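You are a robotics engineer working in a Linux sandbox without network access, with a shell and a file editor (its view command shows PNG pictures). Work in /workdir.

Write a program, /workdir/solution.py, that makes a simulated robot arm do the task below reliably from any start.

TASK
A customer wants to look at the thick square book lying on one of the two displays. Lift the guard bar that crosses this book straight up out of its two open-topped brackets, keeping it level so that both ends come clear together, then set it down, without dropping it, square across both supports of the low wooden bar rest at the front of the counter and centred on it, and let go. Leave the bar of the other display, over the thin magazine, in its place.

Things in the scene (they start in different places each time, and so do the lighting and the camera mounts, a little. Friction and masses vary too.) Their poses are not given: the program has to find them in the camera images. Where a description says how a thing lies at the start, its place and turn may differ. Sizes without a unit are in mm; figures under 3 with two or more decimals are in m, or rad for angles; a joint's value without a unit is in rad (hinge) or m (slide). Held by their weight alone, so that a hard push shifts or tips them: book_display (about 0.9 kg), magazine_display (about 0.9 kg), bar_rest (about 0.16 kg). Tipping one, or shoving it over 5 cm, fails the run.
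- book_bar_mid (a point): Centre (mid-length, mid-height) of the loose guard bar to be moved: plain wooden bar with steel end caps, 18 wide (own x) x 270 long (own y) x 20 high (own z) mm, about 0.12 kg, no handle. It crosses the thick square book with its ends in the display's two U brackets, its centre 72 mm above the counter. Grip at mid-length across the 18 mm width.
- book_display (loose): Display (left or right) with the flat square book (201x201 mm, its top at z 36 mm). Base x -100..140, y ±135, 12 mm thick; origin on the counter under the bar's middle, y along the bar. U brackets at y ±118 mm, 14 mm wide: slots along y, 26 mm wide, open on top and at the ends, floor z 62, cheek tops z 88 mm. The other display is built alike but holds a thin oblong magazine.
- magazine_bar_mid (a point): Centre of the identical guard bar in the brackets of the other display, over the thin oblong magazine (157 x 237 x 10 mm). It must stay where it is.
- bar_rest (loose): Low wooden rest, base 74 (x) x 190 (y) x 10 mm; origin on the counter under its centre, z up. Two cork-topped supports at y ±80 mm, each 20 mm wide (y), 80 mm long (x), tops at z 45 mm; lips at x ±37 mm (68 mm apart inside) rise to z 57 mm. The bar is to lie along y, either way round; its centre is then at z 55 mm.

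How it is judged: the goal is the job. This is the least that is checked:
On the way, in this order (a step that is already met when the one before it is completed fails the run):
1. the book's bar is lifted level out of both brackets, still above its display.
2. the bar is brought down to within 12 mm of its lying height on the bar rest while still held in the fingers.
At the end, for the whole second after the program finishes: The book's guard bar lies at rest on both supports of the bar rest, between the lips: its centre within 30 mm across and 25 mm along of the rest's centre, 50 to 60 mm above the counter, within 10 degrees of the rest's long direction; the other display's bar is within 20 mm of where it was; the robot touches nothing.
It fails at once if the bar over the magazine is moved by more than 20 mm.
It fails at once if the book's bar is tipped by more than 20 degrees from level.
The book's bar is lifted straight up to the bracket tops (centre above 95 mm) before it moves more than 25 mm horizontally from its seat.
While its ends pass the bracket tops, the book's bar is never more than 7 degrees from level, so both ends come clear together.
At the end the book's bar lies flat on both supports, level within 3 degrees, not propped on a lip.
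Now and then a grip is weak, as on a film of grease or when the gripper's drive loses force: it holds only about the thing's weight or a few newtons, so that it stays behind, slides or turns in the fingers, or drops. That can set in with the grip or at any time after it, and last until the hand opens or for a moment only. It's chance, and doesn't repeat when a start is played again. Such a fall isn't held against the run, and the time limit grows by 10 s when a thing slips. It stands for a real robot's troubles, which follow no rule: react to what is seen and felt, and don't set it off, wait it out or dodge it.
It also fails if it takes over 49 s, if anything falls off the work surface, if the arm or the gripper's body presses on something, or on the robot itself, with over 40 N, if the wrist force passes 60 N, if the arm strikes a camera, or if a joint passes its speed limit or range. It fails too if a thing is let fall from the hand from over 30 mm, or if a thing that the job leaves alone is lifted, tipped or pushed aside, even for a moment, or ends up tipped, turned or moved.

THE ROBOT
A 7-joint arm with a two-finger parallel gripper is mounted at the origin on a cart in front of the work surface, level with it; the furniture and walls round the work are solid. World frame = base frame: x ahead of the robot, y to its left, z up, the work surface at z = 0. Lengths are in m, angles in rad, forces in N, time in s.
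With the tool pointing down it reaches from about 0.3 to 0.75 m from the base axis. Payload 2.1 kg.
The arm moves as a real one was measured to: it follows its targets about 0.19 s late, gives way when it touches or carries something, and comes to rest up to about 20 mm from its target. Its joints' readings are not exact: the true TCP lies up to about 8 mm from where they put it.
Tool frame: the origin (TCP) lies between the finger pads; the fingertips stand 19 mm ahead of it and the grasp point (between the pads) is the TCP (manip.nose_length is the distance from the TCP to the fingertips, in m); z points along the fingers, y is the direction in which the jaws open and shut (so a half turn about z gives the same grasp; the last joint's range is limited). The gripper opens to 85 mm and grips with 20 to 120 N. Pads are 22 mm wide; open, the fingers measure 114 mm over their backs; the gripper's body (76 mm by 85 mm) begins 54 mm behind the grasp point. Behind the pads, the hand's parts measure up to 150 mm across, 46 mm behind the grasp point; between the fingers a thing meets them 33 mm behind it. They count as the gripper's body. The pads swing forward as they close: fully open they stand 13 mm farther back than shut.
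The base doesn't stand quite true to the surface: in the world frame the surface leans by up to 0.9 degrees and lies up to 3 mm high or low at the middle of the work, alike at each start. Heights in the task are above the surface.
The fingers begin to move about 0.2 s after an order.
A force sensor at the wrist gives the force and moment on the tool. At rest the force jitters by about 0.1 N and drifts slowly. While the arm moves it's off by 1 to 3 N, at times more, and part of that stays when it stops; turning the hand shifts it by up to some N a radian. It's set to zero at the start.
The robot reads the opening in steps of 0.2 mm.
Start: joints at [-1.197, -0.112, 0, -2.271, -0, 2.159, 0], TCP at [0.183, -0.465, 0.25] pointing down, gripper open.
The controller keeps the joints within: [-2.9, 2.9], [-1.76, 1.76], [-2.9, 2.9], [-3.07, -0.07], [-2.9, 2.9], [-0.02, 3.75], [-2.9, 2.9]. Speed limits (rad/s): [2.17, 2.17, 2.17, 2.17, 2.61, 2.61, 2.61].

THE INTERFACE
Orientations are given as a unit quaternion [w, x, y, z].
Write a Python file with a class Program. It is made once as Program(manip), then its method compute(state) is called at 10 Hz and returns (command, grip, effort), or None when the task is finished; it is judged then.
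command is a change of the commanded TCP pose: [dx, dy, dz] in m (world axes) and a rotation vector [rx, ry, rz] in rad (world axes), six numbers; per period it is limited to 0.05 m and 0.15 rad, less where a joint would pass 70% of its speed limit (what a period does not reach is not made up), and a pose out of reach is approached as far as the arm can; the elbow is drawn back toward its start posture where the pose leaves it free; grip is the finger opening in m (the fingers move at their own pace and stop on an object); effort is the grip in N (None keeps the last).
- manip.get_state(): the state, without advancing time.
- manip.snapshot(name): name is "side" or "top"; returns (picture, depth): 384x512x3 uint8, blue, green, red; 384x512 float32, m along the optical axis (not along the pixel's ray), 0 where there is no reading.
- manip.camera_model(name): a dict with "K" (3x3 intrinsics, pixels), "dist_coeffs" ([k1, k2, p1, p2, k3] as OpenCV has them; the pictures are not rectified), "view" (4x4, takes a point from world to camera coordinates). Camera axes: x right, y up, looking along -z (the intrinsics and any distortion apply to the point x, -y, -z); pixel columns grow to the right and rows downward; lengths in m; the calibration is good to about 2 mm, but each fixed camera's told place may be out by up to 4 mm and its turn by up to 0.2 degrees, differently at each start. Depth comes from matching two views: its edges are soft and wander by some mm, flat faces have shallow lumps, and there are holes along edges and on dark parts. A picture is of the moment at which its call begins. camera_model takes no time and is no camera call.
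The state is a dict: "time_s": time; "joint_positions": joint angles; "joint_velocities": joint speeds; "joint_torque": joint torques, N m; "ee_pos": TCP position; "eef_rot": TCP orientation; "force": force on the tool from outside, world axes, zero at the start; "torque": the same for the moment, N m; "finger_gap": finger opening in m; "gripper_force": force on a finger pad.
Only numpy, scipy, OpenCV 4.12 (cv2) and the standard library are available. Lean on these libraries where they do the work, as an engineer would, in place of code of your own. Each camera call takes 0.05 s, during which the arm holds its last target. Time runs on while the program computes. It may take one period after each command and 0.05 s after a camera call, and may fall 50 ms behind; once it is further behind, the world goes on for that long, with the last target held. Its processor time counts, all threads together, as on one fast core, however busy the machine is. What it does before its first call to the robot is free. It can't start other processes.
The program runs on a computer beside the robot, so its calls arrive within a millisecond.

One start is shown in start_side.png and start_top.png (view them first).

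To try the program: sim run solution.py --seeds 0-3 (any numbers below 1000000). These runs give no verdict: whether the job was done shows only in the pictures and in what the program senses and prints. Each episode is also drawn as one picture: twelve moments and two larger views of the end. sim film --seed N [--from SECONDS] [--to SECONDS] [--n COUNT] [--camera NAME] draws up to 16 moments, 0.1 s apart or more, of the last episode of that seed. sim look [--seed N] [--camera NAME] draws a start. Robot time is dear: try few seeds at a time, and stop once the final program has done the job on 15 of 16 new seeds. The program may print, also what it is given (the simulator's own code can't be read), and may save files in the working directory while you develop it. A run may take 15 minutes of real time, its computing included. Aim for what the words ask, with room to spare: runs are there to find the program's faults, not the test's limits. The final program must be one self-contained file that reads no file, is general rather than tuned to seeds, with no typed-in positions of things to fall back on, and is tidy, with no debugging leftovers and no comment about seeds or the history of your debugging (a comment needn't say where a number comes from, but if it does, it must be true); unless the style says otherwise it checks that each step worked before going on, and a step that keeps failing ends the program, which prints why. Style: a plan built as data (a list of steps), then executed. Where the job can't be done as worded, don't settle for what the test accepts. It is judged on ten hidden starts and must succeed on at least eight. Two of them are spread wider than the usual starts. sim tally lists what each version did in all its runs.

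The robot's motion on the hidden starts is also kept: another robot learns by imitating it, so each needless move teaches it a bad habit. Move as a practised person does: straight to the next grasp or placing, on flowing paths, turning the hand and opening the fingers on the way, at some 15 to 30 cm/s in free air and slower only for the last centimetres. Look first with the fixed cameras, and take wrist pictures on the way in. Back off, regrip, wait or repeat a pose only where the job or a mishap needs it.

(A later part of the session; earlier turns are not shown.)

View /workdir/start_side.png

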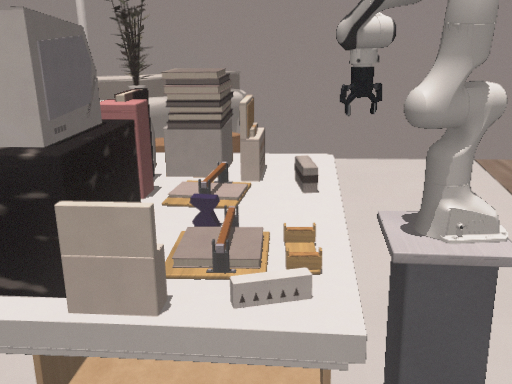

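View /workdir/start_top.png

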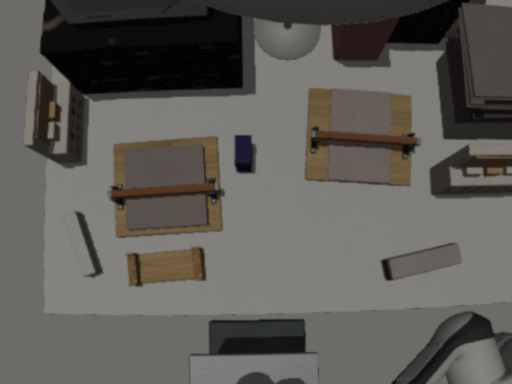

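```bash
cd /workdir; cp percep.py exp.py; cat >> exp.py <<'E'

import pickle
def down(axis):
    x=-axis*np.sign(axis[1]); return Rotation.from_matrix(np.c_[x,np.cross(-UP,x),-UP])
class Program:
    def __init__(s,m):
        s.m=m; s.top=Camera(m,'top'); s.g=s.run(); s.log=[]; s.pics=[]; s.grip=.085; s.tag=''; s.p=None; s.ki=0
    def snap(s):
        s.pics.append((s.tag,s.m.get_state(),s.m.snapshot('side'),s.m.snapshot('top')))
    def compute(s,st):
        s.st=st; R=Rotation.from_quat(st['eef_rot'],scalar_first=True)
        if s.p is None:
            s.p=st['ee_pos'].copy(); s.R=R; s.cp=s.p.copy(); s.cR=R; s.b=np.zeros(6); s.h=deque([(s.p,R)]*3,3)
        s.b+=s.ki*np.r_[s.h[0][0]-st['ee_pos'],(s.h[0][1]*R.inv()).as_rotvec()]
        try: next(s.g)
        except StopIteration:
            pickle.dump(dict(log=s.log,pics=s.pics,bar=vars(s.bar),top_m=s.m.camera_model('top'),side_m=s.m.camera_model('side')),open('/workdir/data/e%d.pkl'%(s.bar.centre[0]*1e3),'wb')); print(s.bar); return None
        s.h.append((s.p,s.R))
        cp=s.p+s.b[:3]; cR=Rotation.from_rotvec(s.b[3:])*s.R
        c=np.r_[cp-s.cp,(cR*s.cR.inv()).as_rotvec()]; s.cp=cp; s.cR=cR
        s.log.append((s.tag,st,s.p,(s.R*R.inv()).as_rotvec(),s.b.copy(),s.grip))
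        return c,s.grip,50
    def move(s,pts,R,T):
        P=np.array([s.p]+pts); k=min(3,len(P)-1); sp=BSpline(np.r_[[0]*k,np.linspace(0,1,len(P)-k+1),[1]*k],P,k)(np.linspace(0,1,200))
        L=np.r_[0,np.cumsum(np.linalg.norm(np.diff(sp,axis=0),axis=1))]; R0=s.R; w=(R*R0.inv()).as_rotvec(); n=int(T*10)
        for i in range(1,n+1):
            u=i/n; u=u*u*(3-2*u); s.p=np.array([np.interp(u*L[-1],L,c) for c in sp.T]); s.R=Rotation.from_rotvec(w*min(1,u*1.2))*R0; yield
    def wait(s,n):
        for _ in range(n): yield
    def run(s):
        v=View(s.top); b=s.bar=max(v.bars(),key=v.height_beside); r=v.rest(); g=b.centre.copy(); g[2]=v.counter_z(g)+.074; s.snap()
        s.tag='app'; s.grip=.06; yield from s.move([g+UP*.17,g+UP*.06],down(b.axis),4)
        s.tag='hold'; yield from s.wait(6); s.ki=.25; s.tag='int'; yield from s.wait(10); s.snap()
        s.tag='desc'; s.ki=0; yield from s.move([g],s.R,1); yield from s.wait(3); s.ki=.25;s.tag='int';  yield from s.wait(10); s.snap(); s.ki=0
        s.tag='close'
        while s.grip>.008: s.grip-=.003; yield
        s.grip=0; yield from s.wait(5); s.snap()
        s.tag='lift'; yield from s.move([g+UP*.06],s.R,1.2); yield from s.wait(5); s.snap()
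        q=r.centre+UP*.037
        s.tag='carry'; yield from s.move([q+UP*.077],down(r.axis),2.2); yield from s.wait(4); s.tag='int'; s.ki=.25; yield from s.wait(8); s.ki=0; s.snap()
        s.tag='low'; yield from s.move([q+UP*.02],s.R,1); f0=s.st['force'][2]
        s.tag='touch'
        while s.st['force'][2]-f0<4 and s.p[2]>q[2]-.025: s.p=s.p-UP*.002; yield
        yield from s.wait(3); s.snap(); s.tag='open'; s.grip=.05; yield from s.wait(7); s.tag='up'
        yield from s.move([q+UP*.1],s.R,1); yield from s.wait(2); s.snap()
E
sim run exp.py --seeds 0-1; cat > pl.py <<'E'
import pickle,sys,numpy as np
d=pickle.load(open(sys.argv[1],'rb'))
f=lambda a,k=1,p=1:' '.join('%6.*f'%(p,x*k) for x in a)
for tag,st,p,er,b,g in d['log']:
    print('%5.2f %-6s'%(st['time_s'],tag[:6]),f(st['ee_pos'],1e3),'|e',f(p-st['ee_pos'],1e3),'|r',f(er,57.3),'|b',f(b[:3],1e3,0),'|F',f(st['force']),'|M',f(st['torque'],1,2),'| %.0f %.1f %.0f'%(g*1e3,st['finger_gap']*1e3,st['gripper_force']))
E
ls data pics; python3 pl.py data/e61*.pkl | tr -s ' '
```

```text
seed 0: ran (22.45 s)
  peaks (forces smoothed over 0.04 s; joint_speed as a share of its limit): {'wrist_N': 6.0, 'joint_speed': 0.42}
  printed:
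    Pose(centre=array([0.61514169, 0.23853526, 0.06460416]), axis=array([0.19340001, 0.98111999, 0.        ]))
seed 1: ran (22.45 s)
  peaks (forces smoothed over 0.04 s; joint_speed as a share of its limit): {'wrist_N': 3.61, 'joint_speed': 0.23}
  printed:
    Pose(centre=array([ 0.67510959, -0.15900442,  0.06510763]), axis=array([-0.17765299,  0.9840932 ,  0.        ]))
seed 0 drawn, picture: /workdir/pics/film_14_0.png
seed 1 drawn, picture: /workdir/pics/film_14_1.png
2 run
data:
e615.pkl
e675.pkl
s0.pkl
s1.pkl
s10.pkl
s11.pkl
s2.pkl
s3.pkl
s4.pkl
s5.pkl
s6.pkl
s7.pkl
s8.pkl
s9.pkl

pics:
all_side.png
all_top.png
film_14_0.png
film_14_1.png
h.png
 0.00 app 182.5 -465.2 247.2 |e 0.8 1.3 -0.0 |r -0.0 -0.0 -0.1 |b 0 0 0 |F 0.0 0.0 0.0 |M -0.00 -0.00 -0.00 | 60 85.5 0
 0.25 app 182.5 -465.2 247.2 |e 3.2 5.3 -0.1 |r -0.0 0.0 -0.3 |b 0 0 0 |F -0.0 -0.1 -0.0 |M 0.01 0.01 0.01 | 60 85.5 0
 0.35 app 182.5 -465.2 247.2 |e 7.2 11.7 -0.1 |r -0.0 -0.0 -0.6 |b 0 0 0 |F 0.0 0.1 -0.0 |M 0.01 -0.00 0.00 | 60 85.5 0
 0.45 app 182.7 -465.0 247.2 |e 12.3 20.2 -0.2 |r -0.0 -0.0 -1.1 |b 0 0 0 |F -0.1 -0.3 0.4 |M -0.03 0.04 -0.00 | 60 73.2 0
 0.55 app 184.3 -463.6 246.3 |e 17.4 29.7 0.5 |r -0.1 -0.0 -1.9 |b 0 0 0 |F -0.7 -0.2 -0.6 |M -0.05 0.07 -0.01 | 60 60.5 0
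 0.65 app 188.1 -459.7 244.3 |e 21.5 38.7 2.3 |r -0.4 -0.2 -2.5 |b 0 0 0 |F -0.9 0.3 0.1 |M -0.07 0.05 0.00 | 60 60.0 0
 0.75 app 194.4 -452.5 242.4 |e 24.4 46.5 4.0 |r -0.6 -0.3 -3.0 |b 0 0 0 |F -1.9 -1.5 0.4 |M -0.09 0.04 0.02 | 60 60.0 0
 0.85 app 202.5 -442.3 241.5 |e 26.6 52.9 4.6 |r -0.8 -0.5 -3.4 |b 0 0 0 |F -0.1 -1.7 0.1 |M -0.10 0.00 0.00 | 60 60.0 0
 0.95 app 212.0 -429.3 241.5 |e 28.3 58.2 4.3 |r -0.8 -0.6 -3.8 |b 0 0 0 |F -0.8 -1.4 -0.9 |M -0.08 0.00 0.01 | 60 60.0 0
 1.05 app 222.5 -414.0 241.9 |e 29.9 62.6 3.4 |r -0.9 -0.6 -4.1 |b 0 0 0 |F -0.2 -0.1 0.5 |M -0.07 -0.00 -0.00 | 60 60.0 0
 1.15 app 233.9 -396.7 242.3 |e 31.5 66.5 2.5 |r -0.9 -0.6 -4.3 |b 0 0 0 |F 0.7 -0.3 0.0 |M -0.08 -0.01 -0.01 | 60 60.0 0
 1.25 app 246.2 -377.6 242.5 |e 33.0 69.7 1.6 |r -1.0 -0.6 -4.6 |b 0 0 0 |F -0.4 -0.2 0.2 |M -0.06 -0.01 -0.00 | 60 60.0 0
 1.35 app 259.3 -356.9 242.4 |e 34.3 72.5 1.0 |r -1.0 -0.6 -4.8 |b 0 0 0 |F -0.6 0.9 -1.9 |M -0.07 -0.02 -0.00 | 60 60.0 0
 1.45 app 273.1 -334.8 242.1 |e 35.5 74.8 0.3 |r -1.0 -0.6 -5.0 |b 0 0 0 |F 0.2 -2.0 -0.1 |M -0.07 -0.02 0.00 | 60 60.0 0
 1.55 app 287.6 -311.4 241.7 |e 36.5 76.6 -0.3 |r -1.0 -0.6 -5.2 |b 0 0 0 |F 0.2 0.6 0.5 |M -0.06 -0.04 -0.00 | 60 60.0 0
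 1.65 app 302.5 -286.8 241.1 |e 37.5 77.9 -0.9 |r -0.9 -0.6 -5.4 |b 0 0 0 |F 0.9 0.4 1.5 |M -0.05 -0.05 0.00 | 60 60.0 0
 1.75 app 317.7 -261.3 240.5 |e 38.6 78.8 -1.6 |r -0.9 -0.7 -5.5 |b 0 0 0 |F 0.5 0.6 -0.3 |M -0.05 -0.04 -0.00 | 60 60.0 0
 1.85 app 333.0 -234.9 239.7 |e 39.8 79.3 -2.4 |r -0.8 -0.7 -5.6 |b 0 0 0 |F 1.8 -1.0 -0.7 |M -0.05 -0.07 -0.01 | 60 60.0 0
 1.95 app 348.2 -207.9 238.8 |e 41.3 79.4 -3.3 |r -0.7 -0.8 -5.7 |b 0 0 0 |F 3.0 -0.7 -0.9 |M -0.03 -0.09 -0.00 | 60 60.0 0
 2.05 app 363.2 -180.5 237.7 |e 43.0 79.2 -4.2 |r -0.6 -0.9 -5.7 |b 0 0 0 |F 3.4 -0.2 0.6 |M -0.02 -0.11 -0.00 | 60 60.0 0
 2.15 app 377.1 -153.0 235.9 |e 45.8 79.0 -4.7 |r -0.3 -1.0 -5.7 |b 0 0 0 |F 0.7 0.3 -0.8 |M -0.01 -0.13 0.00 | 60 60.0 0
 2.25 app 389.6 -125.7 234.2 |e 50.0 78.8 -5.5 |r 0.2 -0.9 -5.7 |b 0 0 0 |F 2.3 -0.8 1.1 |M 0.01 -0.10 -0.00 | 60 60.0 0
 2.35 app 402.3 -98.9 233.0 |e 53.8 78.8 -7.1 |r 0.8 -0.8 -5.6 |b 0 0 0 |F 1.6 -0.5 -0.9 |M -0.01 -0.07 -0.01 | 60 60.0 0
 2.45 app 416.6 -71.8 231.8 |e 55.7 78.0 -9.1 |r 1.1 -0.6 -5.5 |b 0 0 0 |F 1.4 0.3 -0.6 |M 0.03 -0.11 -0.00 | 60 60.0 0
 2.55 app 432.0 -43.9 230.2 |e 56.1 75.8 -10.9 |r 1.0 -0.3 -5.3 |b 0 0 0 |F 1.6 -0.7 -0.1 |M 0.06 -0.13 -0.01 | 60 60.0 0
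 2.65 app 447.2 -17.2 228.0 |e 56.3 74.1 -12.4 |r 0.9 -0.1 -5.1 |b 0 0 0 |F 2.5 -1.0 0.2 |M 0.05 -0.13 -0.00 | 60 60.0 0
 2.75 app 462.3 8.0 225.2 |e 56.1 73.2 -13.9 |r 1.0 -0.1 -5.0 |b 0 0 0 |F 3.4 0.5 -1.9 |M 0.03 -0.14 -0.00 | 60 60.0 0
 2.85 app 477.2 32.4 222.1 |e 55.3 71.9 -15.3 |r 1.2 -0.1 -4.9 |b 0 0 0 |F 3.1 -2.3 0.8 |M 0.04 -0.15 -0.00 | 60 60.0 0
 2.95 app 492.0 56.2 218.6 |e 54.1 70.0 -16.8 |r 1.4 -0.1 -4.8 |b 0 0 0 |F 3.4 -1.0 0.5 |M 0.06 -0.14 -0.01 | 60 60.0 0
 3.05 app 506.5 79.4 214.8 |e 52.2 67.5 -18.5 |r 1.4 -0.1 -4.3 |b 0 0 0 |F 2.1 -2.5 1.4 |M 0.04 -0.16 -0.02 | 60 60.0 0
 3.15 app 521.1 102.3 210.5 |e 49.4 63.6 -20.1 |r 1.3 0.1 -3.1 |b 0 0 0 |F 3.2 -1.2 -0.4 |M 0.02 -0.16 -0.00 | 60 60.0 0
 3.25 app 535.2 125.4 205.6 |e 46.0 57.9 -21.7 |r 1.0 0.3 -2.1 |b 0 0 0 |F 3.0 -1.6 0.5 |M 0.06 -0.16 0.00 | 60 60.0 0
 3.35 app 548.8 147.0 199.9 |e 42.0 51.9 -23.1 |r 0.6 0.5 -1.6 |b 0 0 0 |F 2.4 -2.9 0.2 |M 0.05 -0.17 -0.00 | 60 60.0 0
 3.45 app 561.6 166.4 193.3 |e 37.4 45.7 -24.2 |r 0.2 0.7 -1.3 |b 0 0 0 |F 2.4 -1.3 1.3 |M 0.02 -0.18 0.01 | 60 60.0 0
 3.55 app 573.2 183.9 185.7 |e 32.4 39.1 -25.0 |r -0.2 0.8 -1.2 |b 0 0 0 |F 3.7 -2.3 -1.2 |M 0.04 -0.17 0.00 | 60 60.0 0
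 3.65 app 583.1 199.2 177.4 |e 27.4 31.8 -25.3 |r -0.5 0.7 -1.1 |b 0 0 0 |F 2.3 -1.3 -0.8 |M 0.01 -0.18 -0.01 | 60 60.0 0
 3.75 app 591.5 212.4 168.5 |e 22.0 23.5 -24.9 |r -0.7 0.5 -1.1 |b 0 0 0 |F 3.1 -1.1 -0.2 |M 0.01 -0.18 -0.00 | 60 60.0 0
 3.85 app 598.2 223.1 159.2 |e 16.6 14.9 -22.7 |r -0.8 0.4 -1.1 |b 0 0 0 |F 4.1 -1.2 0.3 |M 0.02 -0.20 0.00 | 60 60.0 0
 3.95 app 602.7 230.7 149.7 |e 12.4 7.8 -17.8 |r -0.8 0.0 -1.0 |b 0 0 0 |F 3.2 -0.4 -0.5 |M 0.02 -0.20 0.00 | 60 60.0 0
 4.05 app 605.4 234.9 140.8 |e 9.7 3.6 -10.4 |r -0.6 -0.3 -1.0 |b 0 0 0 |F 3.3 -1.1 -0.1 |M 0.05 -0.21 0.01 | 60 60.0 0
 4.15 hold 606.9 236.0 133.5 |e 8.2 2.5 -3.1 |r -0.3 -0.6 -1.1 |b 0 0 0 |F 3.3 -1.8 -0.8 |M 0.04 -0.21 0.01 | 60 60.0 0
 4.25 hold 608.0 235.4 128.7 |e 7.1 3.1 1.7 |r 0.1 -0.8 -1.0 |b 0 0 0 |F 3.1 -1.9 -0.3 |M 0.02 -0.21 -0.01 | 60 60.0 0
 4.35 hold 609.1 234.1 126.9 |e 6.0 4.4 3.5 |r 0.5 -0.7 -1.0 |b 0 0 0 |F 2.9 -1.7 -1.1 |M 0.02 -0.19 -0.00 | 60 60.0 0
 4.45 hold 610.3 233.6 126.7 |e 4.8 5.0 3.7 |r 0.8 -0.6 -0.9 |b 0 0 0 |F 3.0 -1.2 -0.7 |M 0.02 -0.20 0.01 | 60 60.0 0
 4.55 hold 611.1 233.8 126.5 |e 4.0 4.7 3.9 |r 0.9 -0.5 -0.7 |b 0 0 0 |F 3.2 -1.1 -0.4 |M 0.04 -0.19 0.01 | 60 60.0 0
 4.65 hold 611.5 234.3 126.1 |e 3.7 4.3 4.3 |r 1.0 -0.6 -0.5 |b 0 0 0 |F 3.0 -1.4 -0.4 |M 0.03 -0.18 -0.00 | 60 60.0 0
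 4.75 int 611.6 234.6 125.6 |e 3.5 3.9 4.8 |r 1.0 -0.6 -0.2 |b 0 0 0 |F 2.7 -1.8 -0.1 |M 0.03 -0.19 -0.01 | 60 60.0 0
 4.85 int 611.7 234.9 125.1 |e 3.4 3.6 5.3 |r 1.1 -0.6 0.0 |b 1 1 1 |F 2.9 -1.8 -0.4 |M 0.03 -0.18 0.01 | 60 60.0 0
 4.95 int 611.9 235.1 124.6 |e 3.3 3.4 5.7 |r 1.1 -0.7 0.3 |b 2 2 3 |F 3.0 -1.4 -0.4 |M 0.03 -0.19 -0.00 | 60 60.0 0
 5.05 int 612.3 235.8 124.5 |e 2.8 2.8 5.9 |r 1.0 -0.7 0.5 |b 2 2 4 |F 2.8 -1.8 -0.4 |M 0.03 -0.19 0.00 | 60 60.0 0
 5.15 int 613.3 236.9 124.9 |e 1.8 1.6 5.5 |r 0.8 -0.6 0.7 |b 3 3 6 |F 2.1 -1.9 -0.9 |M 0.03 -0.18 -0.00 | 60 60.0 0
 5.25 int 614.6 238.1 125.5 |e 0.5 0.4 4.9 |r 0.6 -0.4 0.7 |b 3 3 7 |F 2.9 -2.3 -0.1 |M 0.01 -0.19 -0.00 | 60 60.0 0
 5.35 int 615.8 238.9 126.3 |e -0.7 -0.4 4.1 |r 0.3 -0.3 0.6 |b 3 3 8 |F 3.1 -1.4 -0.1 |M 0.02 -0.19 -0.01 | 60 60.0 0
 5.45 int 616.6 239.3 127.3 |e -1.5 -0.7 3.1 |r 0.1 -0.2 0.4 |b 2 3 9 |F 2.8 -1.7 -0.2 |M -0.01 -0.17 -0.00 | 60 60.0 0
 5.55 int 617.2 239.4 128.6 |e -2.0 -0.8 1.8 |r -0.0 -0.1 0.3 |b 2 2 9 |F 3.0 -1.4 0.2 |M -0.01 -0.19 -0.00 | 60 60.0 0
 5.65 int 617.5 239.4 129.9 |e -2.4 -0.9 0.5 |r -0.1 -0.0 0.2 |b 1 2 9 |F 2.6 -1.5 -0.0 |M -0.01 -0.19 0.01 | 60 60.0 0
 5.75 desc 617.8 239.4 130.9 |e -2.6 -0.9 -2.2 |r -0.1 0.1 0.1 |b 1 2 9 |F 3.1 -1.8 -0.1 |M -0.01 -0.19 0.01 | 60 60.0 0
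 5.95 desc 617.9 239.7 132.0 |e -2.8 -1.1 -7.8 |r -0.1 0.1 -0.1 |b 1 2 9 |F 3.2 -1.5 -0.2 |M 0.00 -0.18 -0.00 | 60 60.0 0
 6.05 desc 617.9 239.7 131.8 |e -2.7 -1.1 -14.3 |r -0.1 0.1 -0.1 |b 1 2 9 |F 2.9 -1.4 -0.3 |M 0.00 -0.17 0.00 | 60 60.0 0
 6.15 desc 618.1 239.4 131.3 |e -2.9 -0.9 -22.1 |r -0.0 0.2 -0.1 |b 1 2 9 |F 3.0 -1.3 -0.0 |M -0.01 -0.18 -0.00 | 60 60.0 0
 6.25 desc 617.9 239.0 129.7 |e -2.8 -0.5 -29.3 |r 0.0 0.2 -0.1 |b 1 2 9 |F 2.7 -1.7 0.3 |M 0.00 -0.19 0.01 | 60 60.0 0
 6.35 desc 617.0 238.5 125.7 |e -1.9 -0.0 -34.2 |r 0.1 0.3 -0.1 |b 1 2 9 |F 2.7 -1.7 1.0 |M -0.01 -0.17 -0.00 | 60 60.0 0
 6.45 desc 616.1 238.2 118.9 |e -1.0 0.3 -35.6 |r 0.1 0.3 -0.1 |b 1 2 9 |F 2.9 -1.2 0.1 |M -0.01 -0.16 0.00 | 60 60.0 0
 6.55 desc 615.5 238.1 110.0 |e -0.3 0.5 -33.4 |r 0.1 0.3 -0.1 |b 1 2 9 |F 1.8 -2.4 -0.2 |M -0.01 -0.17 0.00 | 60 60.0 0
 6.65 desc 615.1 237.9 100.4 |e 0.0 0.6 -28.3 |r 0.1 0.3 -0.1 |b 1 2 9 |F 3.7 -1.7 -0.3 |M -0.01 -0.16 0.00 | 60 60.0 0
 6.75 desc 615.0 237.9 91.4 |e 0.2 0.7 -21.0 |r 0.1 0.2 -0.1 |b 1 2 9 |F 3.0 -1.8 -0.2 |M 0.00 -0.17 -0.01 | 60 60.0 0
 6.85 desc 615.0 237.9 84.2 |e 0.2 0.7 -13.8 |r 0.1 0.2 -0.1 |b 1 2 9 |F 3.7 -1.6 0.1 |M 0.01 -0.19 0.00 | 60 60.0 0
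 6.95 desc 615.0 237.8 79.5 |e 0.2 0.7 -9.2 |r 0.1 0.2 -0.1 |b 1 2 9 |F 2.8 -1.5 -0.2 |M -0.01 -0.17 -0.01 | 60 60.0 0
 7.05 desc 615.0 237.8 77.6 |e 0.2 0.7 -7.2 |r 0.1 0.2 -0.1 |b 1 2 9 |F 2.9 -1.7 -0.4 |M 0.01 -0.17 -0.01 | 60 60.0 0
 7.15 int 615.1 238.0 77.4 |e 0.0 0.6 -7.0 |r 0.0 0.2 -0.1 |b 1 2 9 |F 3.0 -1.3 -0.1 |M 0.00 -0.18 -0.01 | 60 60.0 0
 7.25 int 615.1 238.1 77.3 |e 0.0 0.4 -6.9 |r 0.0 0.2 -0.1 |b 1 2 7 |F 2.9 -1.4 -0.3 |M 0.00 -0.17 0.00 | 60 60.0 0
 7.35 int 615.1 238.2 77.2 |e 0.0 0.4 -6.8 |r 0.0 0.2 -0.1 |b 1 2 6 |F 3.1 -1.4 0.0 |M 0.01 -0.18 -0.00 | 60 60.0 0
 7.45 int 615.1 238.2 77.0 |e 0.1 0.4 -6.6 |r 0.0 0.2 -0.1 |b 1 2 4 |F 3.0 -1.4 -0.1 |M 0.01 -0.17 0.00 | 60 60.0 0
 7.55 int 615.0 238.1 76.8 |e 0.1 0.4 -6.4 |r 0.0 0.2 -0.1 |b 1 2 2 |F 3.2 -1.4 -0.1 |M 0.01 -0.18 0.01 | 60 60.0 0
 7.65 int 614.9 238.2 76.2 |e 0.2 0.4 -5.8 |r 0.0 0.1 -0.1 |b 1 3 1 |F 2.9 -1.6 -0.1 |M -0.00 -0.19 0.00 | 60 60.0 0
 7.75 int 614.8 238.2 74.9 |e 0.4 0.3 -4.5 |r 0.0 0.1 -0.0 |b 1 3 -0 |F 2.8 -1.3 0.1 |M 0.01 -0.18 -0.01 | 60 60.0 0
 7.85 int 614.6 238.2 73.2 |e 0.6 0.3 -2.8 |r 0.0 0.1 -0.0 |b 1 3 -1 |F 3.3 -1.4 0.1 |M -0.00 -0.20 0.01 | 60 60.0 0
 7.95 int 614.4 238.2 71.5 |e 0.8 0.3 -1.1 |r 0.0 0.0 -0.0 |b 1 3 -1 |F 2.9 -1.3 -0.1 |M -0.00 -0.19 -0.00 | 60 60.0 0
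 8.05 int 614.3 238.2 70.1 |e 0.9 0.3 0.3 |r 0.0 -0.0 0.0 |b 1 3 -1 |F 3.0 -1.2 -0.4 |M -0.01 -0.19 -0.00 | 60 60.0 0
 8.15 close 614.2 238.2 69.2 |e 0.9 0.4 1.2 |r 0.0 -0.0 0.0 |b 2 3 -1 |F 2.8 -1.5 -0.1 |M -0.00 -0.19 0.00 | 57 60.0 0
 8.35 close 614.2 238.2 68.9 |e 0.9 0.3 1.5 |r 0.0 -0.0 0.0 |b 2 3 -1 |F 2.9 -1.6 0.2 |M 0.00 -0.18 0.00 | 54 60.0 0
 8.45 close 614.2 238.3 68.9 |e 0.9 0.3 1.5 |r 0.0 -0.0 0.0 |b 2 3 -1 |F 2.9 -1.4 0.2 |M 0.00 -0.19 -0.00 | 51 60.0 0
 8.55 close 614.2 238.2 68.9 |e 0.9 0.3 1.5 |r 0.0 -0.0 0.0 |b 2 3 -1 |F 3.0 -1.5 -0.0 |M -0.00 -0.18 -0.02 | 48 57.0 0
 8.65 close 614.3 238.2 68.8 |e 0.9 0.3 1.6 |r -0.0 -0.0 0.0 |b 2 3 -1 |F 3.0 -1.7 -0.1 |M 0.00 -0.18 -0.01 | 45 54.0 0
 8.75 close 614.3 238.2 68.8 |e 0.9 0.3 1.6 |r -0.0 -0.0 0.0 |b 2 3 -1 |F 3.0 -1.5 -0.0 |M -0.01 -0.18 0.00 | 42 51.0 0
 8.85 close 614.2 238.2 68.7 |e 0.9 0.3 1.7 |r -0.0 -0.0 0.0 |b 2 3 -1 |F 3.0 -1.4 -0.1 |M 0.00 -0.17 -0.00 | 39 48.0 0
 8.95 close 614.2 238.3 68.7 |e 0.9 0.3 1.7 |r -0.0 -0.0 0.0 |b 2 3 -1 |F 2.8 -1.5 0.0 |M 0.01 -0.18 0.00 | 36 45.0 0
 9.05 close 614.2 238.3 68.6 |e 0.9 0.3 1.8 |r -0.0 -0.0 0.0 |b 2 3 -1 |F 2.9 -1.6 -0.0 |M -0.00 -0.18 0.00 | 33 42.0 0
 9.15 close 614.2 238.3 68.6 |e 0.9 0.3 1.8 |r -0.0 -0.0 0.0 |b 2 3 -1 |F 3.0 -1.6 0.0 |M -0.00 -0.18 -0.01 | 30 39.0 0
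 9.25 close 614.2 238.3 68.6 |e 0.9 0.3 1.8 |r 0.0 -0.0 0.0 |b 2 3 -1 |F 2.9 -1.5 0.1 |M -0.01 -0.18 0.00 | 27 36.0 0
 9.35 close 614.2 238.3 68.5 |e 0.9 0.3 1.9 |r 0.0 -0.0 0.0 |b 2 3 -1 |F 3.0 -1.5 0.0 |M 0.00 -0.20 0.00 | 24 33.0 0
 9.45 close 614.2 238.3 68.5 |e 0.9 0.3 1.9 |r 0.0 -0.0 0.0 |b 2 3 -1 |F 3.0 -1.5 -0.0 |M -0.01 -0.18 0.01 | 21 30.0 0
 9.55 close 614.2 238.3 68.5 |e 0.9 0.3 1.9 |r 0.0 -0.0 0.0 |b 2 3 -1 |F 3.0 -1.5 0.0 |M -0.01 -0.18 -0.00 | 18 27.0 0
 9.65 close 614.2 238.3 68.5 |e 0.9 0.3 1.9 |r 0.0 -0.0 0.0 |b 2 3 -1 |F 3.0 -1.7 0.1 |M 0.00 -0.18 -0.01 | 15 24.0 0
 9.75 close 614.4 238.2 68.5 |e 0.8 0.3 1.9 |r -0.0 -0.0 0.0 |b 2 3 -1 |F 2.9 -1.7 -0.1 |M -0.02 -0.19 0.01 | 12 21.0 0
 9.85 close 614.5 238.2 68.5 |e 0.6 0.3 1.9 |r -0.0 0.0 -0.0 |b 2 3 -1 |F 2.9 -1.7 1.4 |M -0.03 -0.15 0.02 | 9 18.0 3
 9.95 close 614.7 238.3 68.6 |e 0.5 0.2 1.8 |r -0.0 0.0 -0.0 |b 2 3 -1 |F 2.6 -1.7 2.2 |M -0.06 -0.10 0.01 | 6 17.4 49
10.05 close 614.7 238.3 68.6 |e 0.5 0.2 1.8 |r -0.0 0.0 -0.0 |b 2 3 -1 |F 2.4 -1.9 1.8 |M -0.08 -0.08 0.01 | 0 17.4 49
10.15 close 614.7 238.3 68.6 |e 0.5 0.2 1.8 |r -0.0 0.0 -0.0 |b 2 3 -1 |F 2.4 -1.9 2.3 |M -0.10 -0.05 0.02 | 0 17.4 49
10.25 close 614.7 238.3 68.6 |e 0.5 0.2 1.8 |r -0.0 0.0 -0.0 |b 2 3 -1 |F 2.1 -2.0 3.0 |M -0.12 -0.01 0.02 | 0 17.4 49
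10.35 close 614.6 238.3 68.5 |e 0.5 0.2 1.9 |r -0.0 0.0 -0.0 |b 2 3 -1 |F 2.1 -2.1 3.4 |M -0.12 0.02 0.02 | 0 17.4 49
10.45 close 614.7 238.3 68.5 |e 0.5 0.2 1.9 |r -0.0 0.0 -0.0 |b 2 3 -1 |F 1.8 -2.1 3.8 |M -0.14 0.09 0.02 | 0 17.4 49
10.55 lift 614.7 238.3 68.5 |e 0.5 0.2 3.0 |r -0.0 0.0 -0.0 |b 2 3 -1 |F 1.9 -2.1 3.8 |M -0.15 0.08 0.01 | 0 17.4 49
10.75 lift 614.7 238.3 68.5 |e 0.5 0.2 6.3 |r -0.0 0.0 -0.0 |b 2 3 -1 |F 1.8 -2.1 3.6 |M -0.15 0.08 0.02 | 0 17.4 49
10.85 lift 614.7 238.3 68.6 |e 0.4 0.2 11.2 |r -0.0 0.0 -0.0 |b 2 3 -1 |F 1.9 -2.1 2.8 |M -0.13 0.05 0.00 | 0 17.4 49
10.95 lift 614.8 238.4 68.6 |e 0.3 0.2 17.3 |r -0.0 0.1 -0.0 |b 2 3 -1 |F 2.6 -1.9 0.8 |M -0.07 -0.08 0.01 | 0 17.4 49
11.05 lift 614.9 238.4 68.7 |e 0.2 0.1 24.2 |r -0.0 0.1 -0.0 |b 2 3 -1 |F 3.0 -1.6 -1.3 |M -0.05 -0.15 -0.01 | 0 17.4 49
11.15 lift 615.6 238.8 69.6 |e -0.4 -0.2 30.8 |r -0.1 0.2 0.0 |b 2 3 -1 |F 2.4 -1.6 -2.3 |M -0.01 -0.15 0.00 | 0 17.4 49
11.25 lift 617.1 239.4 73.0 |e -2.0 -0.9 34.9 |r -0.2 0.4 0.0 |b 2 3 -1 |F 2.9 -1.2 -1.9 |M 0.00 -0.15 0.00 | 0 17.4 49
11.35 lift 619.3 240.2 78.9 |e -4.1 -1.7 36.0 |r -0.4 0.9 0.0 |b 2 3 -1 |F 2.5 -1.7 -1.7 |M 0.00 -0.17 0.01 | 0 17.4 49
11.45 lift 620.4 240.6 86.4 |e -5.3 -2.1 34.7 |r -0.5 1.1 0.0 |b 2 3 -1 |F 3.0 -2.1 -2.8 |M -0.01 -0.16 -0.00 | 0 17.4 49
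11.55 lift 620.8 240.7 94.5 |e -5.7 -2.2 31.5 |r -0.5 1.2 0.0 |b 2 3 -1 |F 2.8 -1.6 -1.8 |M -0.01 -0.14 0.01 | 0 17.4 49
11.65 lift 620.9 240.7 102.3 |e -5.8 -2.2 26.9 |r -0.5 1.3 0.0 |b 2 3 -1 |F 3.4 -1.7 -0.6 |M -0.01 -0.15 0.00 | 0 17.4 49
11.75 lift 620.9 240.7 109.0 |e -5.7 -2.1 21.4 |r -0.5 1.3 0.0 |b 2 3 -1 |F 3.2 -2.4 -1.1 |M -0.02 -0.14 -0.00 | 0 17.4 49
11.85 lift 620.7 240.6 114.0 |e -5.6 -2.1 16.3 |r -0.5 1.3 0.0 |b 2 3 -1 |F 2.8 -1.9 -0.9 |M -0.01 -0.13 -0.00 | 0 17.4 49
11.95 lift 620.5 240.6 117.2 |e -5.4 -2.0 13.2 |r -0.5 1.3 0.0 |b 2 3 -1 |F 3.8 -1.7 -1.5 |M -0.02 -0.13 -0.01 | 0 17.4 49
12.05 lift 620.4 240.5 118.3 |e -5.3 -2.0 12.1 |r -0.5 1.3 0.0 |b 2 3 -1 |F 3.0 -1.5 -1.6 |M -0.02 -0.14 0.01 | 0 17.4 49
12.15 lift 620.3 240.5 118.3 |e -5.1 -1.9 12.1 |r -0.4 1.3 0.0 |b 2 3 -1 |F 3.2 -1.6 -1.6 |M -0.02 -0.12 -0.00 | 0 17.4 49
12.25 lift 620.2 240.4 118.3 |e -5.1 -1.9 12.1 |r -0.4 1.3 0.0 |b 2 3 -1 |F 3.1 -1.4 -1.6 |M -0.02 -0.15 -0.00 | 0 17.4 49
12.35 carry 620.2 240.4 118.3 |e -6.0 -3.9 12.1 |r -0.4 1.3 -0.0 |b 2 3 -1 |F 3.1 -1.4 -1.7 |M -0.02 -0.14 -0.00 | 0 17.4 49
12.55 carry 620.2 240.4 118.3 |e -8.8 -9.8 12.1 |r -0.4 1.3 -0.1 |b 2 3 -1 |F 3.0 -1.4 -1.6 |M -0.00 -0.14 0.01 | 0 17.4 49
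12.65 carry 620.3 240.0 118.3 |e -13.4 -18.8 12.0 |r -0.4 1.3 -0.3 |b 2 3 -1 |F 3.0 -1.1 -1.5 |M 0.02 -0.13 0.00 | 0 17.4 49
12.75 carry 621.0 238.3 118.3 |e -19.9 -29.5 12.0 |r -0.4 1.3 -0.5 |b 2 3 -1 |F 2.6 -1.0 -1.1 |M 0.07 -0.16 0.02 | 0 17.4 49
12.85 carry 620.7 233.9 117.9 |e -26.8 -40.2 12.3 |r -0.2 1.2 -0.7 |b 2 3 -1 |F 3.0 -0.7 -1.2 |M 0.08 -0.20 0.02 | 0 17.4 49
12.95 carry 617.5 225.4 117.2 |e -31.9 -49.1 12.9 |r 0.0 0.8 -0.9 |b 2 3 -1 |F 3.4 -1.4 -0.8 |M 0.08 -0.21 0.01 | 0 17.4 49
13.05 carry 611.6 213.2 116.9 |e -35.1 -56.3 13.1 |r 0.3 0.3 -1.0 |b 2 3 -1 |F 3.4 -1.4 -1.4 |M 0.10 -0.19 -0.01 | 0 17.4 49
13.15 carry 604.9 197.6 117.3 |e -38.3 -61.5 12.6 |r 0.5 -0.1 -1.1 |b 2 3 -1 |F 4.2 -1.4 -1.8 |M 0.09 -0.21 -0.01 | 0 17.4 49
13.25 carry 597.6 179.0 117.7 |e -41.5 -65.0 12.0 |r 0.5 -0.3 -1.2 |b 2 3 -1 |F 3.6 -0.5 -1.6 |M 0.08 -0.20 -0.00 | 0 17.4 49
13.35 carry 589.2 158.2 118.0 |e -43.9 -66.9 11.7 |r 0.5 -0.4 -1.3 |b 2 3 -1 |F 4.8 -1.3 -1.2 |M 0.05 -0.23 -0.01 | 0 17.4 49
13.45 carry 579.5 135.9 118.1 |e -45.2 -67.8 11.5 |r 0.5 -0.5 -1.3 |b 2 3 -1 |F 3.2 0.1 0.3 |M 0.04 -0.23 -0.01 | 0 17.4 49
13.55 carry 568.9 112.7 118.1 |e -45.6 -67.8 11.4 |r 0.5 -0.7 -1.3 |b 2 3 -1 |F 2.8 -0.3 -1.5 |M 0.04 -0.21 0.00 | 0 17.4 49
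13.65 carry 557.6 89.0 118.1 |e -45.1 -66.9 11.2 |r 0.5 -0.8 -1.3 |b 2 3 -1 |F 2.3 -1.6 -2.2 |M 0.02 -0.23 -0.01 | 0 17.4 49
13.75 carry 545.9 65.0 118.2 |e -43.9 -64.9 11.0 |r 0.5 -0.9 -1.3 |b 2 3 -1 |F 2.9 -0.9 -1.1 |M 0.01 -0.23 0.00 | 0 17.4 49
13.85 carry 534.1 41.1 118.4 |e -41.9 -62.0 10.7 |r 0.4 -1.0 -1.2 |b 2 3 -1 |F 2.2 -1.7 -1.1 |M 0.00 -0.22 0.00 | 0 17.4 49
13.95 carry 522.3 17.9 118.6 |e -39.3 -58.0 10.4 |r 0.4 -1.1 -1.1 |b 2 3 -1 |F 1.5 -2.3 -0.8 |M 0.00 -0.21 -0.01 | 0 17.4 49
14.05 carry 510.8 -4.4 118.8 |e -36.1 -53.2 10.1 |r 0.3 -1.2 -0.8 |b 2 3 -1 |F 2.7 -1.0 -1.5 |M -0.02 -0.22 -0.00 | 0 17.4 49
14.15 carry 499.9 -25.1 119.0 |e -32.4 -47.6 9.8 |r 0.2 -1.2 -0.4 |b 2 3 -1 |F 3.0 -0.2 -1.7 |M -0.03 -0.23 -0.01 | 0 17.4 49
14.25 carry 489.8 -43.9 119.2 |e -28.2 -41.2 9.5 |r 0.1 -1.3 -0.2 |b 2 3 -1 |F 3.7 -2.5 -2.1 |M -0.05 -0.23 -0.00 | 0 17.4 49
14.35 carry 480.8 -60.6 119.5 |e -23.6 -33.9 9.3 |r -0.0 -1.3 -0.0 |b 2 3 -1 |F 3.4 -2.0 -1.7 |M -0.06 -0.22 0.00 | 0 17.4 49
14.45 carry 473.0 -74.7 119.7 |e -18.6 -25.6 9.0 |r -0.2 -1.3 0.1 |b 2 3 -1 |F 3.1 -1.8 -2.2 |M -0.08 -0.21 0.00 | 0 17.4 49
14.55 carry 466.7 -86.1 119.8 |e -13.2 -16.4 8.8 |r -0.3 -1.3 0.1 |b 2 3 -1 |F 3.7 -2.3 -1.9 |M -0.09 -0.20 0.00 | 0 17.4 49
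14.65 carry 462.0 -94.2 120.0 |e -8.5 -8.2 8.7 |r -0.4 -1.2 0.1 |b 2 3 -1 |F 2.8 -2.8 -1.4 |M -0.11 -0.20 0.00 | 0 17.4 49
14.75 carry 459.0 -98.9 120.2 |e -5.6 -3.5 8.5 |r -0.5 -1.2 0.1 |b 2 3 -1 |F 3.1 -2.5 -1.5 |M -0.10 -0.21 0.01 | 0 17.4 49
14.85 carry 457.7 -100.7 120.3 |e -4.2 -1.7 8.4 |r -0.5 -1.2 0.1 |b 2 3 -1 |F 3.1 -2.1 -1.7 |M -0.09 -0.22 0.01 | 0 17.4 49
14.95 carry 457.3 -101.0 120.4 |e -3.9 -1.4 8.3 |r -0.5 -1.2 0.1 |b 2 3 -1 |F 3.4 -1.9 -1.7 |M -0.04 -0.22 0.01 | 0 17.4 49
15.05 int 457.3 -100.8 120.3 |e -3.9 -1.6 8.4 |r -0.5 -1.2 0.1 |b 2 3 -1 |F 3.4 -2.0 -1.4 |M -0.06 -0.23 0.01 | 0 17.4 49
15.15 int 457.4 -100.6 120.3 |e -3.9 -1.8 8.4 |r -0.5 -1.2 0.1 |b 1 2 1 |F 3.2 -1.7 -1.6 |M -0.03 -0.24 -0.01 | 0 17.4 49
15.25 int 457.4 -100.5 120.3 |e -4.0 -2.0 8.4 |r -0.5 -1.2 0.1 |b -0 2 3 |F 3.4 -1.8 -1.5 |M -0.04 -0.23 0.00 | 0 17.4 49
15.35 int 457.5 -100.6 120.6 |e -4.1 -1.9 8.1 |r -0.5 -1.1 0.1 |b -1 2 5 |F 3.6 -2.1 -1.9 |M -0.04 -0.24 -0.00 | 0 17.4 49
15.45 int 457.3 -100.8 121.6 |e -3.9 -1.7 7.1 |r -0.5 -0.9 0.1 |b -2 1 7 |F 3.7 -1.6 -1.5 |M -0.05 -0.24 0.00 | 0 17.4 49
15.55 int 456.8 -101.0 123.4 |e -3.3 -1.4 5.3 |r -0.5 -0.6 0.2 |b -3 1 9 |F 3.3 -2.4 -2.0 |M -0.04 -0.22 0.02 | 0 17.4 49
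15.65 int 456.0 -101.1 125.6 |e -2.5 -1.3 3.1 |r -0.5 -0.3 0.2 |b -4 0 9 |F 4.1 -2.5 -1.9 |M -0.04 -0.22 0.01 | 0 17.4 49
15.75 int 455.0 -101.1 127.7 |e -1.6 -1.3 1.0 |r -0.6 -0.1 0.3 |b -4 0 10 |F 4.1 -2.0 -1.6 |M -0.04 -0.20 0.02 | 0 17.4 49
15.85 low 454.1 -100.9 129.3 |e -0.6 -1.5 -2.3 |r -0.6 0.1 0.3 |b -4 -0 9 |F 3.4 -1.8 -1.5 |M -0.04 -0.18 -0.00 | 0 17.4 49
16.05 low 452.7 -100.6 130.8 |e 0.7 -1.8 -8.1 |r -0.6 0.3 0.3 |b -4 -0 9 |F 3.4 -2.0 -1.4 |M -0.04 -0.18 -0.01 | 0 17.4 49
16.15 low 452.4 -100.6 130.6 |e 1.1 -1.8 -14.2 |r -0.5 0.4 0.2 |b -4 -0 9 |F 3.7 -1.8 -1.7 |M -0.04 -0.18 0.01 | 0 17.4 49
16.25 low 451.8 -100.6 129.5 |e 1.6 -1.9 -20.9 |r -0.5 0.5 0.2 |b -4 -0 9 |F 3.7 -2.2 -1.2 |M -0.05 -0.19 -0.00 | 0 17.4 49
16.35 low 450.7 -100.3 127.5 |e 2.7 -2.1 -27.3 |r -0.4 0.6 0.2 |b -4 -0 9 |F 3.5 -2.3 -1.0 |M -0.05 -0.16 -0.00 | 0 17.4 49
16.45 low 449.3 -100.1 123.9 |e 4.2 -2.3 -32.1 |r -0.4 0.8 0.1 |b -4 -0 9 |F 2.6 -2.3 -0.8 |M -0.03 -0.16 -0.00 | 0 17.4 49
16.55 low 448.1 -100.1 117.9 |e 5.4 -2.3 -33.9 |r -0.3 0.9 0.1 |b -4 -0 9 |F 2.9 -1.7 -1.2 |M -0.02 -0.16 0.01 | 0 17.4 49
16.65 low 447.3 -100.4 109.9 |e 6.2 -2.1 -32.3 |r -0.1 0.9 0.0 |b -4 -0 9 |F 3.3 -2.0 -1.0 |M -0.02 -0.15 -0.00 | 0 17.4 49
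16.75 low 446.8 -100.7 101.2 |e 6.7 -1.7 -28.0 |r 0.0 0.9 -0.1 |b -4 -0 9 |F 3.1 -1.7 -1.1 |M -0.02 -0.15 -0.01 | 0 17.4 49
16.85 low 446.6 -101.1 92.9 |e 6.9 -1.4 -21.3 |r 0.1 0.8 -0.1 |b -4 -0 9 |F 3.7 -2.2 -1.2 |M -0.01 -0.16 -0.00 | 0 17.4 49
16.95 touch 446.5 -101.3 86.0 |e 7.0 -1.1 -16.3 |r 0.2 0.7 -0.2 |b -4 -0 9 |F 3.5 -2.5 -1.9 |M -0.01 -0.16 -0.01 | 0 17.4 49
17.05 touch 446.2 -101.5 81.1 |e 7.2 -0.9 -13.4 |r 0.3 0.6 -0.2 |b -4 -0 9 |F 3.7 -2.2 -1.3 |M 0.00 -0.17 -0.00 | 0 17.4 49
17.15 touch 446.2 -101.6 78.4 |e 7.3 -0.9 -12.7 |r 0.3 0.5 -0.2 |b -4 -0 9 |F 3.2 -1.5 -1.2 |M -0.01 -0.15 0.01 | 0 17.4 49
17.25 touch 446.3 -101.7 76.9 |e 7.1 -0.8 -13.2 |r 0.3 0.6 -0.2 |b -4 -0 9 |F 3.2 -2.0 -1.3 |M -0.01 -0.16 0.00 | 0 17.4 49
17.35 touch 446.6 -101.7 75.7 |e 6.9 -0.7 -14.0 |r 0.3 0.6 -0.3 |b -4 -0 9 |F 3.4 -2.0 -1.7 |M -0.01 -0.17 0.00 | 0 17.4 49
17.45 touch 446.7 -101.8 74.2 |e 6.7 -0.6 -14.5 |r 0.4 0.7 -0.3 |b -4 -0 9 |F 3.2 -2.1 -1.7 |M -0.01 -0.17 0.00 | 0 17.4 49
17.55 touch 446.7 -101.9 72.4 |e 6.7 -0.6 -14.7 |r 0.4 0.7 -0.3 |b -4 -0 9 |F 3.3 -1.6 -2.0 |M 0.01 -0.16 0.00 | 0 17.4 49
17.65 touch 446.7 -101.9 70.4 |e 6.7 -0.5 -14.7 |r 0.4 0.7 -0.3 |b -4 -0 9 |F 3.4 -1.5 -1.9 |M -0.02 -0.16 0.01 | 0 17.4 49
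17.75 touch 446.7 -101.9 68.3 |e 6.8 -0.5 -14.6 |r 0.4 0.7 -0.3 |b -4 -0 9 |F 3.1 -1.8 -1.5 |M 0.00 -0.17 0.01 | 0 17.4 49
17.85 touch 446.6 -101.9 66.2 |e 6.8 -0.5 -14.5 |r 0.4 0.6 -0.3 |b -4 -0 9 |F 3.6 -1.4 -1.6 |M 0.00 -0.16 0.01 | 0 17.4 49
17.95 touch 446.6 -102.0 64.2 |e 6.9 -0.4 -14.5 |r 0.4 0.6 -0.3 |b -4 -0 9 |F 3.3 -1.1 -1.0 |M 0.00 -0.17 -0.00 | 0 17.4 49
18.05 touch 446.5 -102.0 62.2 |e 6.9 -0.4 -14.5 |r 0.4 0.6 -0.3 |b -4 -0 9 |F 3.3 -1.8 -1.2 |M 0.00 -0.18 0.00 | 0 17.4 49
18.15 touch 446.5 -102.0 60.2 |e 7.0 -0.4 -14.5 |r 0.4 0.6 -0.3 |b -4 -0 9 |F 3.1 -1.9 -1.6 |M -0.00 -0.17 0.01 | 0 17.4 49
18.25 touch 446.4 -102.0 58.2 |e 7.0 -0.4 -14.5 |r 0.4 0.6 -0.3 |b -4 -0 9 |F 2.8 -2.3 -1.7 |M -0.01 -0.16 -0.00 | 0 17.4 49
18.35 touch 446.3 -102.0 56.2 |e 7.1 -0.4 -14.5 |r 0.5 0.6 -0.3 |b -4 -0 9 |F 3.6 -2.0 -1.2 |M 0.01 -0.18 0.00 | 0 17.4 49
18.45 touch 446.2 -102.0 54.2 |e 7.2 -0.4 -14.5 |r 0.5 0.6 -0.3 |b -4 -0 9 |F 3.1 -1.9 -1.3 |M -0.00 -0.17 0.00 | 0 17.4 49
18.55 touch 446.1 -102.0 52.2 |e 7.3 -0.4 -14.5 |r 0.5 0.6 -0.3 |b -4 -0 9 |F 3.1 -1.8 -1.0 |M 0.01 -0.17 -0.01 | 0 17.4 49
18.65 touch 446.0 -102.0 50.2 |e 7.4 -0.4 -14.5 |r 0.5 0.6 -0.3 |b -4 -0 9 |F 3.1 -1.6 -1.8 |M 0.00 -0.17 0.01 | 0 17.4 49
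18.75 touch 446.0 -102.0 48.4 |e 7.4 -0.4 -12.8 |r 0.5 0.7 -0.3 |b -4 -0 9 |F -0.8 -1.0 9.8 |M 0.38 0.92 -0.00 | 0 17.4 51
18.85 touch 446.4 -102.1 48.6 |e 7.1 -0.3 -12.9 |r 0.5 0.8 -0.3 |b -4 -0 9 |F 2.2 -1.5 2.2 |M 0.14 0.12 0.01 | 0 17.4 49
18.95 touch 446.5 -102.1 48.6 |e 7.0 -0.3 -12.9 |r 0.5 0.8 -0.3 |b -4 -0 9 |F 2.3 -1.6 2.0 |M 0.12 0.12 0.02 | 0 17.4 49
19.05 open 446.5 -102.1 48.6 |e 7.0 -0.3 -12.9 |r 0.5 0.8 -0.3 |b -4 -0 9 |F 2.3 -1.8 2.3 |M 0.11 0.16 0.01 | 50 17.4 49
19.25 open 446.5 -102.1 48.6 |e 7.0 -0.3 -12.9 |r 0.4 0.8 -0.3 |b -4 -0 9 |F 2.1 -1.7 2.6 |M 0.11 0.18 0.03 | 50 17.4 49
19.35 open 446.5 -102.1 48.5 |e 7.0 -0.3 -12.9 |r 0.4 0.8 -0.3 |b -4 -0 9 |F 2.1 -1.7 2.6 |M 0.09 0.20 0.03 | 50 17.4 49
19.45 open 446.8 -102.2 48.0 |e 6.6 -0.3 -12.3 |r 0.4 0.9 -0.3 |b -4 -0 9 |F 3.2 -1.6 0.2 |M -0.01 -0.18 0.01 | 50 30.8 0
19.55 open 446.8 -102.1 47.0 |e 6.7 -0.3 -11.3 |r 0.4 0.9 -0.3 |b -4 -0 9 |F 3.5 -1.8 -0.1 |M -0.01 -0.17 0.01 | 50 45.7 0
19.65 open 446.6 -102.0 46.3 |e 6.8 -0.4 -10.6 |r 0.4 0.9 -0.4 |b -4 -0 9 |F 3.5 -1.5 0.1 |M 0.01 -0.17 0.01 | 50 49.9 0
19.75 open 446.6 -102.0 46.1 |e 6.8 -0.4 -10.4 |r 0.4 0.9 -0.3 |b -4 -0 9 |F 3.4 -1.8 0.1 |M -0.00 -0.16 -0.00 | 50 49.9 0
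19.85 up 446.6 -102.0 46.1 |e 6.8 -0.5 -7.1 |r 0.4 0.9 -0.3 |b -4 -0 9 |F 3.4 -1.8 0.1 |M -0.00 -0.16 0.01 | 50 49.9 0
19.95 up 446.6 -101.9 46.1 |e 6.8 -0.5 1.7 |r 0.4 0.9 -0.3 |b -4 -0 9 |F 3.4 -1.8 0.3 |M 0.01 -0.16 -0.01 | 50 49.9 0
20.05 up 446.6 -101.9 46.1 |e 6.8 -0.5 14.7 |r 0.4 0.9 -0.3 |b -4 -0 9 |F 3.4 -1.7 0.1 |M -0.00 -0.18 0.00 | 50 49.9 0
20.15 up 446.9 -102.0 46.4 |e 6.5 -0.4 30.1 |r 0.4 0.9 -0.3 |b -4 -0 9 |F 3.4 -2.1 -0.3 |M 0.00 -0.13 -0.01 | 50 49.9 0
20.25 up 449.1 -102.4 50.2 |e 4.3 -0.0 43.4 |r 0.5 1.3 -0.3 |b -4 -0 9 |F 3.1 -2.0 -1.1 |M -0.02 -0.16 0.00 | 50 49.9 0
20.35 up 451.2 -102.6 59.3 |e 2.2 0.2 51.5 |r 0.5 1.6 -0.3 |b -4 -0 9 |F 2.8 -1.9 -1.4 |M -0.01 -0.13 0.00 | 50 49.9 0
20.45 up 453.1 -102.6 73.9 |e 0.3 0.1 52.8 |r 0.3 1.7 -0.3 |b -4 -0 9 |F 2.6 -1.1 -1.0 |M -0.00 -0.14 -0.00 | 50 49.9 0
20.55 up 454.7 -102.4 91.9 |e -1.3 0.0 47.7 |r 0.2 1.8 -0.3 |b -4 -0 9 |F 3.2 -2.3 -0.4 |M -0.01 -0.15 -0.01 | 50 49.9 0
20.65 up 455.6 -102.1 110.9 |e -2.2 -0.3 37.6 |r 0.1 2.0 -0.3 |b -4 -0 9 |F 3.9 -2.6 -0.4 |M -0.02 -0.15 0.02 | 50 49.9 0
20.75 up 455.6 -101.8 128.2 |e -2.2 -0.7 23.4 |r -0.0 2.1 -0.3 |b -4 -0 9 |F 2.1 -2.0 -0.9 |M -0.03 -0.13 -0.01 | 50 49.9 0
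20.85 up 455.1 -101.4 142.2 |e -1.7 -1.1 9.5 |r -0.1 2.3 -0.3 |b -4 -0 9 |F 3.7 -2.3 1.5 |M -0.03 -0.12 -0.01 | 50 49.9 0
20.95 up 454.4 -101.0 151.5 |e -0.9 -1.4 0.2 |r -0.1 2.4 -0.3 |b -4 -0 9 |F 2.6 -2.3 1.0 |M -0.02 -0.10 -0.00 | 50 49.9 0
```

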